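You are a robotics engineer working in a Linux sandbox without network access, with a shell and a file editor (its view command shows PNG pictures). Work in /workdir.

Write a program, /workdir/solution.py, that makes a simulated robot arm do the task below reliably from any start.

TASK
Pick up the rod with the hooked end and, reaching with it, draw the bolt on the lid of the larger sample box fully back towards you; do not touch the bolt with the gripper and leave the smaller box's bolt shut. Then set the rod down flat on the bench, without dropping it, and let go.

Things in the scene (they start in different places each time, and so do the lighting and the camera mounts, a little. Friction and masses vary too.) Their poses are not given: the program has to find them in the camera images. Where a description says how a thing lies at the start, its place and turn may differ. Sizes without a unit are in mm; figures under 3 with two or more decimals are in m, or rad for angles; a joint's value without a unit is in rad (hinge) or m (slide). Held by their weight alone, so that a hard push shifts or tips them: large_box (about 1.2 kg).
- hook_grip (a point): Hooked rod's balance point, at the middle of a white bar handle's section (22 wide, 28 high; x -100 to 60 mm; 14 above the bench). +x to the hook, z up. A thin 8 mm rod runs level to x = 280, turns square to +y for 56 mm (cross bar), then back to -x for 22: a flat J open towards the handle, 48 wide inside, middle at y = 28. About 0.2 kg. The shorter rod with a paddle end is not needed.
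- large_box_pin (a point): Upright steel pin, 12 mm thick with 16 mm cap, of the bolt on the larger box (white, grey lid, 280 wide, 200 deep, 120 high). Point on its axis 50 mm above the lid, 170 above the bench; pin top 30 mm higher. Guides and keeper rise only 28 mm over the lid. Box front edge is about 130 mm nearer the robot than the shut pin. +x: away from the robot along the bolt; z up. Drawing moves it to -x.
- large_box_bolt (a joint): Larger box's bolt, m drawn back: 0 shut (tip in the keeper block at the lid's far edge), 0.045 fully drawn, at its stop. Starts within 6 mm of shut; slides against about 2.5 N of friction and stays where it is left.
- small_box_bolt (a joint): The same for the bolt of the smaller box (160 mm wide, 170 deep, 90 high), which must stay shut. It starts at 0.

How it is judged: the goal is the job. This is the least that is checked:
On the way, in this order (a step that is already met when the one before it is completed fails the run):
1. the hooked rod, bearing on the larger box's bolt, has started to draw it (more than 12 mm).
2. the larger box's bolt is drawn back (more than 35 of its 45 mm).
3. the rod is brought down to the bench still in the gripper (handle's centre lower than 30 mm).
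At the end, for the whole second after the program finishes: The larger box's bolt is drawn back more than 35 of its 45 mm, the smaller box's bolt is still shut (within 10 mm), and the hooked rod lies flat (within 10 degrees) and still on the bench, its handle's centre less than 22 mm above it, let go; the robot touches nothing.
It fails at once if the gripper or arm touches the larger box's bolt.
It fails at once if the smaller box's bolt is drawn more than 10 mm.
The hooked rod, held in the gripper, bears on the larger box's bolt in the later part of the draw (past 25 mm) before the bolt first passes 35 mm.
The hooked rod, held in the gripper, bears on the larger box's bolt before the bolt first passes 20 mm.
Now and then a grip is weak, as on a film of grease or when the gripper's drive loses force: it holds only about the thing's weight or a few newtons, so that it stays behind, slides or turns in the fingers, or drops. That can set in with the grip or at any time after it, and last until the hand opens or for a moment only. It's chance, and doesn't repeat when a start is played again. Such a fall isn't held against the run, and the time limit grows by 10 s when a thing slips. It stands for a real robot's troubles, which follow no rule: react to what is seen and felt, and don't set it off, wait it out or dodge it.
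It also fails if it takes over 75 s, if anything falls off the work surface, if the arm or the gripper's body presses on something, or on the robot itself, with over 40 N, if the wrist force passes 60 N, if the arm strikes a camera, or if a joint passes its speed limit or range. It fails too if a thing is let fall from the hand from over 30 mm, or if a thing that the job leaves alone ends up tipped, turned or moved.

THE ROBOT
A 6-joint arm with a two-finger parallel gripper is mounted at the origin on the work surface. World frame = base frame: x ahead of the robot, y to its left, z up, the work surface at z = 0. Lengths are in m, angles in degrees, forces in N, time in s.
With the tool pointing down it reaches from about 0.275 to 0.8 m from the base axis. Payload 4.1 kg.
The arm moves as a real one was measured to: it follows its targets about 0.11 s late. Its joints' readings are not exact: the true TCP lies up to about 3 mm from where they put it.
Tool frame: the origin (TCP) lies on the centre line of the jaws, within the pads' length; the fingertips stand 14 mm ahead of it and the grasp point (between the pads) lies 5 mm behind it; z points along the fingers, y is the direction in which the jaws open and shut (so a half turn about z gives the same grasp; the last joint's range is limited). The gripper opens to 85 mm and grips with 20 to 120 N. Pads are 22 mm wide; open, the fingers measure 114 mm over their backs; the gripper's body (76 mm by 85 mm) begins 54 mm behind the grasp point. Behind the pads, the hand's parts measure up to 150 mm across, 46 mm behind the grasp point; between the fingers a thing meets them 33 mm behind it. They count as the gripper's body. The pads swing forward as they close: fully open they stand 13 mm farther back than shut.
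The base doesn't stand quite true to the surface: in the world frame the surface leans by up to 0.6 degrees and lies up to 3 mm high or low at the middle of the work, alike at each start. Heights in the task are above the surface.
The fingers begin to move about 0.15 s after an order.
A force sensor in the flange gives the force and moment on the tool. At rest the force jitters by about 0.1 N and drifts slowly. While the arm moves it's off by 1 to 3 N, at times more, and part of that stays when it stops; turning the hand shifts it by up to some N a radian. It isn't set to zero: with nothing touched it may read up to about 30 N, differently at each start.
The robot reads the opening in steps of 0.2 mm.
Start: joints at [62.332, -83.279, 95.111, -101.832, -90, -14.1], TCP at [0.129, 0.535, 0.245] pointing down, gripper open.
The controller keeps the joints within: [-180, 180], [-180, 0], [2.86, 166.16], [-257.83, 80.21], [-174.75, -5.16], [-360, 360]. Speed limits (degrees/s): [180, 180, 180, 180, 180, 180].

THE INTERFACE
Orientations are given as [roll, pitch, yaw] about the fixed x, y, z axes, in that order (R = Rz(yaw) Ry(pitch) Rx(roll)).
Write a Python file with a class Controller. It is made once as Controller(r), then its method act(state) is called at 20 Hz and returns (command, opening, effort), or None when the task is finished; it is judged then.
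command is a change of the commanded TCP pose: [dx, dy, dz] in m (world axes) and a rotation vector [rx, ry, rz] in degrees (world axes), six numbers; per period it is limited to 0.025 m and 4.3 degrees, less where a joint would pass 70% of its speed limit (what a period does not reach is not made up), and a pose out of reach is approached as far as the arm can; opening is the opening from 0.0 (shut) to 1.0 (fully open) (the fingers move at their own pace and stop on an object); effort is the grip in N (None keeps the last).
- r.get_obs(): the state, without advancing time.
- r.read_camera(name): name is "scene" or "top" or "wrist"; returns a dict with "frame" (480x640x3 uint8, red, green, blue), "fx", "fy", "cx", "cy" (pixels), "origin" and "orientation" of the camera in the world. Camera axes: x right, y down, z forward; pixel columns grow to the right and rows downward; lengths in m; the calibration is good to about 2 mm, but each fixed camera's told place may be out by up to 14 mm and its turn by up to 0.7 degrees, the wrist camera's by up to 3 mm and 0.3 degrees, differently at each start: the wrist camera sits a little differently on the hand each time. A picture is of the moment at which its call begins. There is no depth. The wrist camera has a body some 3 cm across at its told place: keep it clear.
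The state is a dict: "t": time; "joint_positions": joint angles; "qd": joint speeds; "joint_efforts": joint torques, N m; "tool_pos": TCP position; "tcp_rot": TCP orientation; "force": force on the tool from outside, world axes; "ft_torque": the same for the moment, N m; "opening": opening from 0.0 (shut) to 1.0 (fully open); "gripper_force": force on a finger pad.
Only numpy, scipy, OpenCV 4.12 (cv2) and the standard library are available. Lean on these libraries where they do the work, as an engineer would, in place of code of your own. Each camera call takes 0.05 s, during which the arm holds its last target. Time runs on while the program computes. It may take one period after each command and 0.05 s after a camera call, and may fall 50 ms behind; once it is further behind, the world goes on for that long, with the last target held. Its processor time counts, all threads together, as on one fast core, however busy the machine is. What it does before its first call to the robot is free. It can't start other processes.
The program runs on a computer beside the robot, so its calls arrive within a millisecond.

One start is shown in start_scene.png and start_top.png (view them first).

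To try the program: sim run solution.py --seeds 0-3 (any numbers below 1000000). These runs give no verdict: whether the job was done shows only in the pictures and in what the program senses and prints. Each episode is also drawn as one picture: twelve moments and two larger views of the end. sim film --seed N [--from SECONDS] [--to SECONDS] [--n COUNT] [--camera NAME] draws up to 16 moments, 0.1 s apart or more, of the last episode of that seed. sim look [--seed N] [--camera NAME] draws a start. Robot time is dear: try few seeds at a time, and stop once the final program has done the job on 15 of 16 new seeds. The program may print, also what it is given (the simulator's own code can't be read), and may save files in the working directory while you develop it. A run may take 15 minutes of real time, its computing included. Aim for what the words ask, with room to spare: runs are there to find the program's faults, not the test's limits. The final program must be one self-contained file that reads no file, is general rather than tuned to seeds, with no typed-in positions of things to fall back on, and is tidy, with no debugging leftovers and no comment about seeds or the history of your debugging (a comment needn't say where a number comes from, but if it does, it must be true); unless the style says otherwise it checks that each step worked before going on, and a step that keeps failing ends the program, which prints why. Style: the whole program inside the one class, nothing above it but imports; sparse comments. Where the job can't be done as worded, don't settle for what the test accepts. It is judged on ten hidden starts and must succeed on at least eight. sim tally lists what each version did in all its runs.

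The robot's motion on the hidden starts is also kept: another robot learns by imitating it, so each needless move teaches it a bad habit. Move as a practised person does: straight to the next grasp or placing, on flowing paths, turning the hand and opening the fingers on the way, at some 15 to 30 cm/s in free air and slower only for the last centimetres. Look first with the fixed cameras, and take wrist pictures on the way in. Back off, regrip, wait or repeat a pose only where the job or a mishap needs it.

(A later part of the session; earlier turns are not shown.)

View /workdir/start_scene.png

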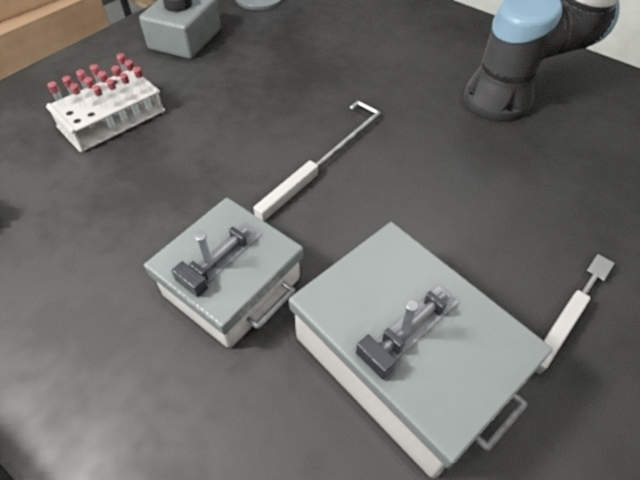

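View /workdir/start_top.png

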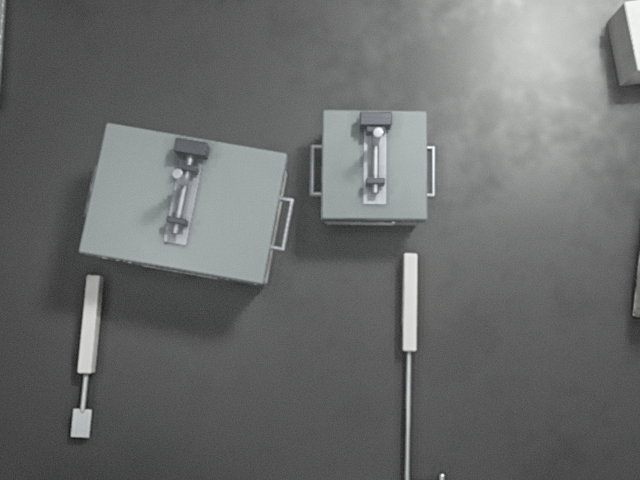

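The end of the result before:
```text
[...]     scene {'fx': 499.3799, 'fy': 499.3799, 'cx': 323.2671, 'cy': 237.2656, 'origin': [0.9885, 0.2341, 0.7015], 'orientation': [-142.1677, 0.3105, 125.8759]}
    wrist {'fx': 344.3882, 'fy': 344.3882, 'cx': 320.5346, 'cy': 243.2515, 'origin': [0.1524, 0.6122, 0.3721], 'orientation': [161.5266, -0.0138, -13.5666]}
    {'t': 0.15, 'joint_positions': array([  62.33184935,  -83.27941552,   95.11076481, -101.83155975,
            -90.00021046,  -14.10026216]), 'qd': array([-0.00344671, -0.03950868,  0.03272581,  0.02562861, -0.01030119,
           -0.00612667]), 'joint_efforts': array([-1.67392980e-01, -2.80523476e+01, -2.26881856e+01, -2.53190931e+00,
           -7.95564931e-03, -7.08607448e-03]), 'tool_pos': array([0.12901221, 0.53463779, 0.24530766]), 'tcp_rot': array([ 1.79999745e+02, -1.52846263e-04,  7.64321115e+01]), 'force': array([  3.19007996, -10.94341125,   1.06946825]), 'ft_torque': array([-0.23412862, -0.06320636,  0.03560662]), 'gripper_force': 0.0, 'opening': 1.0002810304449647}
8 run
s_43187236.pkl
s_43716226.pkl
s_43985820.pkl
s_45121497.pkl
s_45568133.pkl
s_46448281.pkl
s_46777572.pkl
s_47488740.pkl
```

```bash
cd /workdir; i=0; for t in 46448281 43716226 45568133 46777572 43985820 45121497 47488740 43187236; do mv data/s_$t.pkl data/start$i.pkl; i=$((i+1)); done
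cat > z.py <<E
import pickle,cv2,numpy as np
from scipy.spatial.transform import Rotation as R
def rect(c,x0,x1,y0,y1,z,res):
    X,Y=np.meshgrid(np.arange(x1,x0,-res),np.arange(y1,y0,-res),indexing='ij')
    P=(np.dstack([X,Y,X*0+z])-c['origin'])@R.from_euler('xyz',c['orientation'],degrees=True).as_matrix()
    return cv2.remap(c['frame'],np.float32(P[...,0]/P[...,2]*c['fx']+c['cx']),np.float32(P[...,1]/P[...,2]*c['fy']+c['cy']),cv2.INTER_CUBIC)
if __name__=='__main__':
  o=[]
  for i in range(6):
    d=pickle.load(open(f'data/start{i}.pkl','rb')); y=0.19 if i%2==0 else -0.16
    o.append(rect(d['top'],.55,.8699,y-.18,y+.1799,.12,.0005))
  cv2.imwrite('a.png',np.vstack([np.hstack(o[:3]),np.hstack(o[3:])]))
E
python3 z.py
```

View /workdir/a.png

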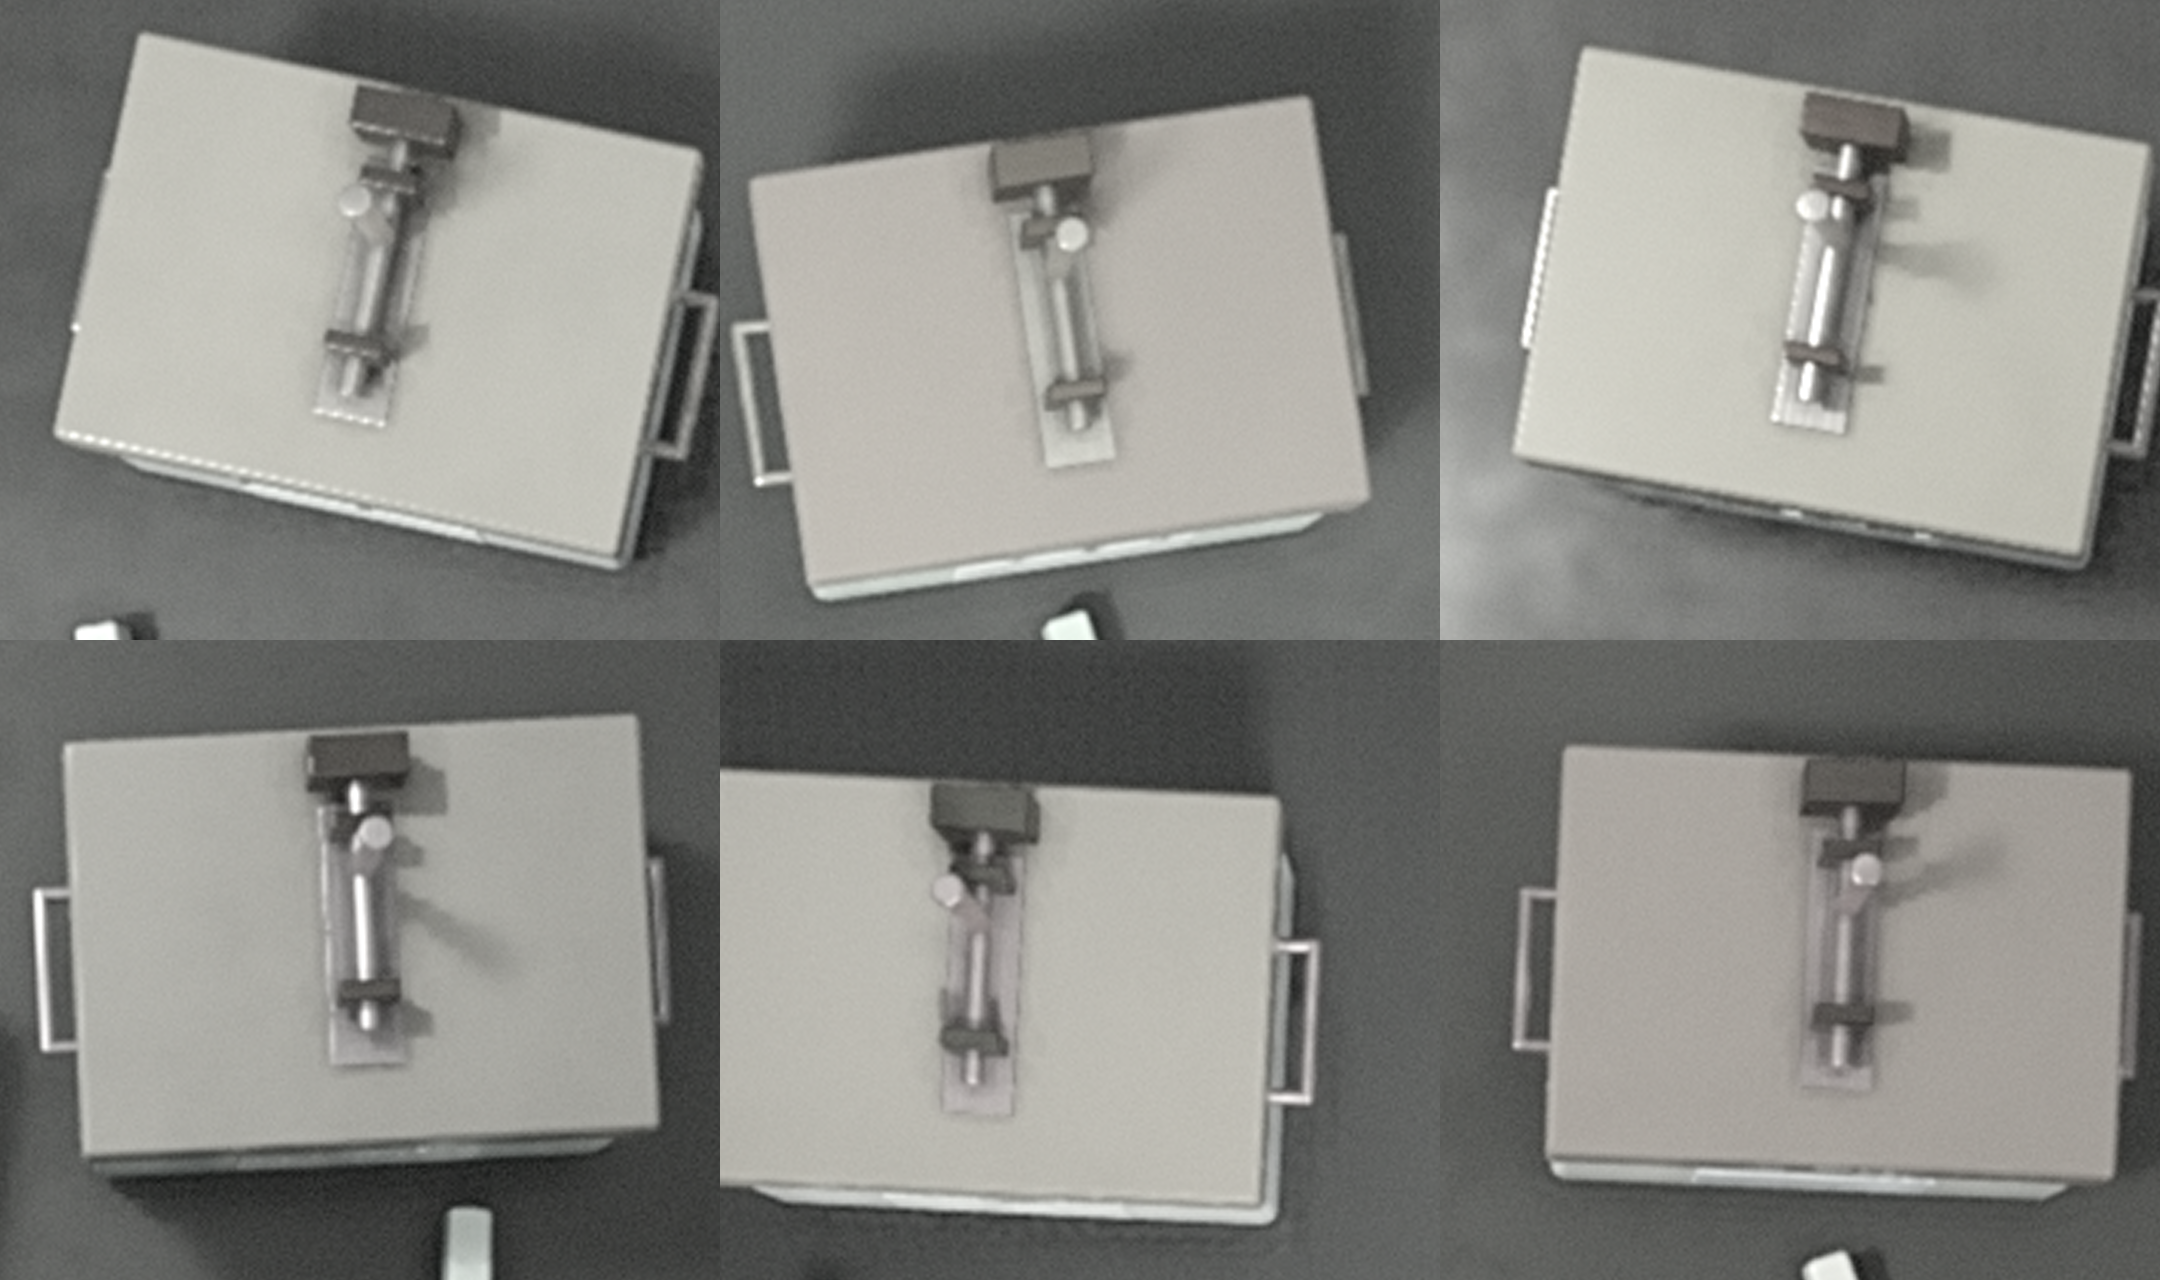

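```bash
cd /workdir; cat > head.txt <<'E'
from collections import deque
from itertools import product
from types import SimpleNamespace

import cv2
import numpy as np
from scipy.ndimage import map_coordinates
from scipy.optimize import least_squares
from scipy.spatial.transform import Rotation


class Controller:
    """Draws the larger box's bolt with the hooked rod, then lays the rod down.

    Poses are 4x4 matrices. The hand frame sits at the TCP with the axes of a
    squarely held rod: x towards the hook, z up.
    """

    HANDLE = np.array(list(product((-0.100, 0.060), (-0.011, 0.011), (-0.014, 0.014))))
    WIRE = np.array([[0.066, 0, 0], [0.280, 0, 0], [0.280, 0.056, 0], [0.258, 0.056, 0]])
    LIDS = {"large": (0.204, 0.284, 0.120), "small": (0.174, 0.164, 0.090)}
    PIN_SHUT, PIN_TOP, STROKE = 0.030, 0.080, 0.045  # in the larger lid's frame

    # Freedom of a pose in a fit: standard deviations of its shift (m) and turn (rad).
    FLAT = (0.03, 0.03, 0, 0, 0, 0.1)
    LOOSE = (0.03, 0.03, 0.03, 0.2, 0.2, 0.2)
    MOUNT = (0.004, 0.004, 0.004, 0.004, 0.004, 0.004)

E
cat > vision.txt <<'E'
    # ---- geometry ----

    @staticmethod
    def pose(position=(0, 0, 0), angles=(0, 0, 0)):
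        T = np.eye(4)
        T[:3, :3] = Rotation.from_euler("xyz", angles, degrees=True).as_matrix()
        T[:3, 3] = position
        return T

    @staticmethod
    def angles(T):
        return Rotation.from_matrix(T[:3, :3]).as_euler("xyz", degrees=True)

    @staticmethod
    def apply(T, points):
        return np.asarray(points) @ T[:3, :3].T + T[:3, 3]

    @staticmethod
    def project(view, points):
        p = (points - view.pose[:3, 3]) @ view.pose[:3, :3]
        return p[..., :2] / np.maximum(p[..., 2:], 0.01) * view.focal + view.centre

    @staticmethod
    def at_height(view, point, z):
        eye = view.pose[:3, 3]
        return eye + (point - eye) * (z - eye[2]) / (point[2] - eye[2])

    # ---- pictures and model fitting ----

    def look(self, name):
        hand = self.hand(self.robot.get_obs())
        shot = self.robot.read_camera(name)
        grey = cv2.cvtColor(shot["frame"], cv2.COLOR_RGB2GRAY).astype(np.float32)
        told = self.pose(shot["origin"], shot["orientation"])
        return SimpleNamespace(
            grey=cv2.GaussianBlur(grey, (0, 0), 0.8), pose=self.mounts.get(name, told).copy(), hand=hand,
            focal=np.array([shot["fx"], shot["fy"]]), centre=np.array([shot["cx"], shot["cy"]]))

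    @staticmethod
    def sample(view, pixels):
        grid = pixels.reshape(len(pixels), -1, 2).astype(np.float32)
        grey = cv2.remap(view.grey, grid, None, cv2.INTER_LINEAR, borderMode=cv2.BORDER_REPLICATE)
        return grey.reshape(pixels.shape[:-1])

    def plan_view(self, view, z):
        return self.sample(view, self.project(view, self.grid + (0, 0, z))).astype(np.uint8)

    def rectangles(self, plan, levels):
        """Centre, long axis, length and width of the bright oblong patches in a plan view."""
        for level in levels:
            contours, _ = cv2.findContours(np.uint8(plan > level), cv2.RETR_EXTERNAL, cv2.CHAIN_APPROX_SIMPLE)
            for contour in contours:
                area = cv2.contourArea(contour) * self.CELL ** 2
                if area < 0.001:
                    continue
                corners = cv2.boxPoints(cv2.minAreaRect(contour)) * self.CELL + self.grid[0, 0, :2]
                short, long = sorted(np.diff(corners[:3], axis=0), key=np.linalg.norm)
                length, width = np.linalg.norm(long), np.linalg.norm(short)
                if area > 0.7 * length * width:
                    yield corners.mean(0), long / length, length, width

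    def outline(self, view, thing):
        """Points along a thing's outline, their pixels, outward normals and wire radii (0 at a plain edge)."""
        if thing.kind == "rod":
            corners, spacing = self.HANDLE, 0.006
        else:
            depth, width, _ = self.LIDS[thing.kind]
            corners, spacing = np.array(list(product((-depth, depth), (-width, width), [0]))) / 2, 0.014
        hull = cv2.convexHull(np.float32(self.project(view, self.apply(thing.pose, corners))), returnPoints=False)
        ring = corners[hull.ravel()]
        lines = [(a, b, 0) for a, b in zip(ring, np.roll(ring, -1, axis=0))]
        if thing.kind == "rod":
            lines += [(a, b, 0.004) for a, b in zip(self.WIRE, self.WIRE[1:])]
        rows = []
        for a, b, radius in lines:
            count = max(4, int(np.linalg.norm(b - a) / spacing))
            rows.append(np.c_[np.linspace(a, b, count + 2)[1:-1], np.tile([*(b - a), radius], (count, 1))])
        rows = np.vstack(rows)
        world = self.apply(thing.pose, rows[:, :3])
        pixels = self.project(view, world)
        along = self.project(view, self.apply(thing.pose, rows[:, :3] + 0.01 * rows[:, 3:6])) - pixels
        normals = along[:, ::-1] * (1, -1) / (np.linalg.norm(along, axis=1, keepdims=True) + 1e-9)
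        radii = rows[:, 6] * view.focal[0] / np.maximum((world - view.pose[:3, 3]) @ view.pose[:3, 2], 0.01)
        shown = np.all((pixels > 4) & (pixels < np.array(view.grey.shape[::-1]) - 5), axis=1)
        return rows[shown, :3], pixels[shown], normals[shown], radii[shown]

    def contrast(self, view, kind, pixels, normals, radii):
        """Strength of the edge or wire at trial pixels, one row for each outline point."""
        wire = radii[:, None] > 0
        side = (normals * np.where(wire, radii[:, None] + 1.5, 1))[:, None]
        inner, outer = self.sample(view, pixels - side), self.sample(view, pixels + side)
        if kind != "rod":
            return abs(inner - outer)
        core = np.mean([abs(self.sample(view, pixels + k * side) - (inner + outer) / 2) for k in (-0.4, 0, 0.4)], 0)
        return np.maximum(np.where(wire, core - abs(inner - outer) / 2, inner - outer), 0)

    def best_shift(self, view, thing, reach):
        _, pixels, normals, radii = (a[::2] for a in self.outline(view, thing))
        if not len(pixels):
            return np.zeros(2)
        shifts = np.array(list(product(range(-reach, reach + 1, 3), repeat=2)))
        strength = self.contrast(view, thing.kind, pixels[:, None] + shifts, normals, radii)
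        return shifts[np.sqrt(strength).sum(0).argmax()]

    def match(self, view, thing, reach, shift=0):
        """Outline points with the pixels at which the picture shows them."""
        points, pixels, normals, radii = self.outline(view, thing)
        if not len(points):
            return points, pixels, normals
        trials = (pixels + shift)[:, None] + np.arange(-reach, reach + 0.1, 0.25)[:, None] * normals[:, None]
        strength = self.contrast(view, thing.kind, trials, normals, radii)
        mid = strength[:, 1:-1]
        peaks = (mid >= strength[:, :-2]) & (mid > strength[:, 2:]) & (mid > np.maximum(7, 0.3 * mid.max(1))[:, None])
        # Side faces add edges: a lid's top ends at the innermost, the handle's silhouette at the outermost.
        order = np.arange(mid.shape[1]) * (1 if thing.kind == "rod" else -1)
        best = np.where(peaks, np.where(radii[:, None] > 0, mid, order), -np.inf).argmax(1)
        found = peaks.any(1)
        return points[found], trials[found, best[found] + 1], normals[found]

    def adjust(self, views, things, free, reach, search=0):
        """Moves the free (view or thing, freedom) pairs so that the outlines fall on the pictures' edges."""
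        matches = [(v, t, *self.match(v, t, reach, self.best_shift(v, t, search) if search else 0))
                   for v in views for t in things]
        starts = [item.pose for item, _ in free]
        freedom = np.array([f for _, f in free], float)
        tolerance = max(reach / 4, search)

        def residuals(x):
            steps = np.zeros_like(freedom)
            steps[freedom > 0] = x * freedom[freedom > 0]
            for (item, _), start, step in zip(free, starts, steps):
                change = np.eye(4)
                change[:3, :3], change[:3, 3] = cv2.Rodrigues(step[3:])[0], step[:3]
                item.pose = start @ change
            miss = np.concatenate([((self.project(v, self.apply(t.pose, points)) - pixels) * normals).sum(1)
                                   for v, t, points, pixels, normals in matches])
            return np.r_[np.sign(miss) * tolerance * np.sqrt(np.log1p((miss / tolerance) ** 2)), x]

        residuals(least_squares(residuals, np.zeros(np.count_nonzero(freedom)), ftol=1e-3, max_nfev=10).x)

    def support(self, views, thing, span=(-1, 1)):
        """Share of the outline, within a span of the thing's x, that the pictures bear out."""
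        def count(points):
            return np.count_nonzero((points[:, 0] > span[0]) & (points[:, 0] < span[1]))

        found = sum(count(self.match(view, thing, 2)[0]) for view in views)
        return found / max(10, sum(count(self.outline(view, thing)[0]) for view in views))

    # ---- finding things ----

    def find_lid(self, top, kind):
        depth, width, height = self.LIDS[kind]
        guesses = []
        for centre, axis, a, b in self.rectangles(self.plan_view(top, height), range(70, 230, 8)):
            misfit = abs(a - max(depth, width)) + abs(b - min(depth, width))
            yaw = (np.degrees(np.arctan2(axis[1], axis[0])) + 45) % 90 - 45
            if misfit < 0.07:
                guesses.append((misfit, *centre, yaw))
        for _, x, y, yaw in sorted(guesses):
            lid = SimpleNamespace(kind=kind, pose=self.pose((x, y, height), (0, 0, yaw)))
            for reach in (12, 5):
                self.adjust([top], [lid], [(lid, self.FLAT)], reach)
            if self.support([top], lid) > 0.55:
                return lid
        raise self.Mishap(f"the {kind} box is not to be seen")

    def rod_guesses(self, view, pitch):
        plan = self.plan_view(view, 0.02)
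        for operation, size in ((cv2.MORPH_OPEN, 7), (cv2.MORPH_TOPHAT, 27)):
            plan = cv2.morphologyEx(plan, operation, np.ones((size, size), np.uint8))
        bars = [b for b in self.rectangles(plan, (20, 35, 55, 80, 110)) if 0.11 < b[2] < 0.23 and b[3] < 0.045]
        taken = []
        for centre, axis, length, _ in sorted(bars, key=lambda bar: abs(bar[2] - 0.16)):
            if any(np.linalg.norm(centre - other) < 0.03 for other in taken):
                continue
            taken.append(centre)
            for half in (axis * length / 2, -axis * length / 2):
                butt = np.r_[centre - half, 0.02]
                neck = self.at_height(view, np.r_[centre + half, 0.02], 0.02 + 0.16 * np.sin(np.radians(pitch)))
                run = neck - butt
                yield self.pose(butt + 0.625 * run - (0, 0, 0.006), (0, -pitch, np.degrees(np.arctan2(run[1], run[0]))))

    def rod_score(self, views, rod):
        """Support for the worst of handle, outer shaft and hook."""
        return min(self.support(views, rod, span) for span in ((-1, 0.062), (0.17, 0.279), (0.279, 1)))

    def find_rod(self, views):
        """The hooked rod, lying on the bench or leaning on something, either way up."""
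        found = []
        for pitch, view in product((0, 14, 28), views):
            for guess in self.rod_guesses(view, pitch):
                shaft = SimpleNamespace(kind="rod", pose=guess)
                for reach in (14, 7):
                    self.adjust(views, [shaft], [(shaft, self.LOOSE * np.array([1, 1, 1, 0, 1, 1]))], reach)
                if self.support(views, shaft, (0.17, 0.279)) < 0.4:
                    continue
                rolls = [SimpleNamespace(kind="rod", pose=shaft.pose @ self.pose(angles=(roll, 0, 0)))
                         for roll in range(0, 360, 30)]
                rod = max(rolls, key=lambda r: self.support(views, r, (0.25, 1)))
                for reach in (6, 3):
                    self.adjust(views, [rod], [(rod, self.LOOSE)], reach)
                found.append((self.rod_score(views, rod), rod))
            if any(score > 0.7 for score, _ in found):
                break
        score, rod = max(found, key=lambda f: f[0], default=(0, None))
        return rod if score > 0.45 else None

    def find_pin(self, views):
        """Centre of the pin's cap in the lid's frame."""
        xs = np.arange(self.PIN_SHUT - self.STROKE - 0.008, self.PIN_SHUT + 0.008, 0.0005)
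        spots = np.array(list(product(xs, np.linspace(-0.003, 0.003, 7), [self.PIN_TOP])))
        turn = np.linspace(0, 2 * np.pi, 20, endpoint=False)
        ring = np.c_[np.cos(turn), np.sin(turn), 0 * turn]
        score = 0
        for view in views:
            middle, inner, outer = (
                self.sample(view, self.project(view, self.apply(self.box.pose, spots[:, None] + radius * ring)))
                for radius in (0.004, 0.0062, 0.0095))
            score = score + np.sqrt(abs(inner - outer)).mean(1) - 0.5 * np.sqrt(middle.std(1))
        return spots[score.argmax()]

    def survey(self):
        """Finds boxes, rod and pin, and brings the two fixed cameras into agreement on them."""
        self.mounts = {}
        views = top, scene = self.look("top"), self.look("scene")
        lids = [self.find_lid(top, kind) for kind in self.LIDS]
        free = [(view, self.MOUNT) for view in views] + [(lid, self.FLAT) for lid in lids]
        self.adjust(views, lids, free, 6, search=39)
        self.adjust(views, lids, free, 10)
        rod = self.find_rod(views)
        if rod is None:
            raise self.Mishap("the hooked rod is not to be seen")
        rod.pose = self.pose((*rod.pose[:2, 3], 0.014), (0, 0, self.angles(rod.pose)[2]))
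        for reach in (8, 4):
            self.adjust(views, lids + [rod], free + [(rod, self.FLAT)], reach)
        self.mounts = {"top": top.pose, "scene": scene.pose}
        self.box, self.rod = lids[0], rod
        self.pin = self.find_pin(views)
        self.map_bench(top, lids)
E
cat > off.py <<'E'
import pickle,time,sys,glob,cv2,numpy as np
cv2.setNumThreads(1)
np.set_printoptions(precision=4,suppress=True,linewidth=160)
exec(open('head.txt').read()+open('vision.txt').read())
class Rb:
    def __init__(s,d): s.d=d
    def get_obs(s): return s.d['obs']
    def read_camera(s,n): return s.d[n]
def draw(c,v,fr,things,pin=None):
    im=cv2.resize(fr[...,::-1].copy(),None,fx=2,fy=2,interpolation=cv2.INTER_CUBIC)
    for t in things:
        for p in c.outline(v,t)[1]: cv2.circle(im,tuple(np.int32(np.round(p*2+.5)).tolist()),1,(0,0,255),-1)
    if pin is not None: cv2.circle(im,tuple(np.int32(np.round(c.project(v,c.apply(c.box.pose,pin))*2+.5)).tolist()),2,(0,160,0),-1)
    return im
o=[]
for i in range(8):
    d=pickle.load(open(f'data/start{i}.pkl','rb'))
    c=Controller(); c.robot=Rb(d); c.hand=lambda s:None; c.CELL=.002
    X,Y=np.meshgrid(np.arange(0,1,.002),np.arange(-.6,.6,.002)); c.grid=np.dstack([X,Y,0*X])
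    c.map_bench=lambda t,l:setattr(c,'lids',l)
    t=time.process_time(); c.survey(); t=time.process_time()-t
    vs=[c.look('top'),c.look('scene')]
    print(i,round(t,2),'box',c.box.pose[:2,3],c.angles(c.box.pose)[2].round(1),'rod',c.rod.pose[:2,3],c.angles(c.rod.pose)[2].round(1),'pin',c.pin[:2],[c.find_pin([v])[:2] for v in vs])
    print('   ',[[round(c.support([v],t),2) for t in c.lids+[c.rod]] for v in vs],round(c.rod_score(vs,c.rod),2),[c.mounts[n][:3,3]-d[n]['origin'] for n in c.mounts])
    for l in c.lids:
        r=[]
        for v in vs:
            p,px,n=c.match(v,l,4); m=((px-c.project(v,c.apply(l.pose,p)))*n).sum(1); D,W,_=c.LIDS[l.kind]
            r+=[np.median(m[k]) if k.any() else np.nan for k in (p[:,0]>D/2-1e-5,p[:,0]<-D/2+1e-5,p[:,1]>W/2-1e-5,p[:,1]<-W/2+1e-5)]
        print('   ',np.round(r,1))
    o.append(np.hstack([draw(c,v,d[n]['frame'],c.lids+[c.rod],c.pin) for v,n in zip(vs,('top','scene'))]))
cv2.imwrite('a.png',np.vstack([o[1],o[4]]))
E
OMP_NUM_THREADS=1 python3 off.py
```

View /workdir/a.png

```text
0 0.31 box [0.7166 0.1773] -12.0 rod [ 0.4758 -0.3025] 170.6 pin [0.0245 0.    ] [array([ 0.0255, -0.001 ]), array([0.024, 0.001])]
    [[np.float64(1.0), np.float64(1.0), np.float64(1.0)], [np.float64(1.0), np.float64(1.0), np.float64(0.96)]] 0.8 [array([ 0.0006, -0.0039, -0.0096]), array([-0.0003,  0.0041, -0.0111])]
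    [-0.2 -0.2  0.1  0.2  0.   0.2 -0.5 -0.4]
    [ 0.   0.5  1.5  0.2  0.7  0.  -1.7 -0.1]
1 0.32 box [ 0.7104 -0.1671] 8.5 rod [ 0.4873 -0.2128] -161.9 pin [ 0.03  -0.001] [array([ 0.03 , -0.001]), array([0.031, 0.   ])]
    [[np.float64(0.97), np.float64(0.89), np.float64(1.0)], [np.float64(1.0), np.float64(0.98), np.float64(0.79)]] 0.83 [array([ 0.0117, -0.0013, -0.0045]), array([-0.0121,  0.002 ,  0.005 ])]
    [-0.5 -0.7  0.2  0.1  0.1  0.2  0.   0. ]
    [ 0.2 -0.9  0.5  0.2  0.   0.2 -0.5  0. ]
2 0.27 box [0.7114 0.1768] -9.8 rod [ 0.5215 -0.2074] -166.6 pin [0.0255 0.    ] [array([ 0.026, -0.003]), array([0.0255, 0.    ])]
    [[np.float64(0.99), np.float64(1.0), np.float64(1.0)], [np.float64(1.0), np.float64(1.0), np.float64(0.93)]] 0.9 [array([-0.0008, -0.0029, -0.0211]), array([0.0011, 0.0027, 0.0028])]
    [ 0.   0.  -0.2 -0.2  0.   0.2 -0.2 -0.2]
    [-0.2  0.2  0.7  0.7  0.2  0.   0.5  0.5]
3 0.95 box [ 0.7288 -0.1482] 3.0 rod [ 0.5298 -0.2057] 11.8 pin [0.029 0.   ] [array([0.0285, 0.    ]), array([0.028, 0.001])]
    [[np.float64(1.0), np.float64(1.0), np.float64(0.21)], [np.float64(1.0), np.float64(1.0), np.float64(0.23)]] 0.2 [array([ 0.0016,  0.0039, -0.0172]), array([-0.002 , -0.0043, -0.0032])]
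    [ 0.   0.  -0.2  0.  -0.2  0.   0.  -0.1]
    [-0.2  0.  -0.1 -0.2  0.   0.   0.4  0.6]
4 0.29 box [0.6965 0.2464] -2.2 rod [ 0.486 -0.143] -153.2 pin [ 0.0275 -0.003 ] [array([ 0.028, -0.002]), array([ 0.027, -0.003])]
    [[np.float64(0.99), np.float64(1.0), np.float64(1.0)], [np.float64(0.92), np.float64(1.0), np.float64(0.97)]] 0.9 [array([0.0086, 0.003 , 0.0031]), array([-0.0087, -0.0033, -0.0057])]
    [ 0.  -0.4 -0.2  0.2  0.   0.2 -0.2 -0.4]
    [-0.5  0.2  0.5  0.5  0.5  0.   0.2  0.2]
5 0.31 box [ 0.7219 -0.1778] -2.1 rod [ 0.4906 -0.2201] -159.9 pin [0.0235 0.002 ] [array([0.024, 0.   ]), array([0.0235, 0.003 ])]
    [[np.float64(1.0), np.float64(1.0), np.float64(1.0)], [np.float64(1.0), np.float64(1.0), np.float64(0.85)]] 0.88 [array([ 0.0048,  0.0012, -0.0026]), array([-0.0052, -0.0012, -0.0055])]
    [-0.1  0.   0.   0.   0.   0.   0.4  0. ]
    [0.  0.  0.  0.  0.2 0.  0.  0.1]
6 0.31 box [0.7089 0.2204] 0.7 rod [ 0.4271 -0.1172] -147.8 pin [ 0.03  -0.002] [array([ 0.0305, -0.002 ]), array([ 0.0295, -0.002 ])]
    [[np.float64(0.99), np.float64(1.0), np.float64(1.0)], [np.float64(0.98), np.float64(1.0), np.float64(0.98)]] 0.9 [array([ 0.0107,  0.0037, -0.0149]), array([-0.0107, -0.004 , -0.0075])]
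    [ 0.2 -1.  -0.2 -0.1  0.   0.  -0.2  0. ]
    [-0.5 -1.7  0.5  0.4  0.2  0.   0.   0.2]
7 0.33 box [ 0.731 -0.128] 2.3 rod [ 0.4938 -0.1927] -168.7 pin [0.0265 0.    ] [array([0.0265, 0.    ]), array([0.0255, 0.001 ])]
    [[np.float64(1.0), np.float64(1.0), np.float64(1.0)], [np.float64(0.96), np.float64(0.98), np.float64(0.85)]] 0.88 [array([ 0.0039,  0.0049, -0.0092]), array([-0.004 , -0.0049, -0.0043])]
    [ 0.   0.  -0.2  0.   0.2  0.2  0.   0. ]
    [ 0.   0.   0.2  0.2 -2.5 -0.2  0.2  0.4]
```

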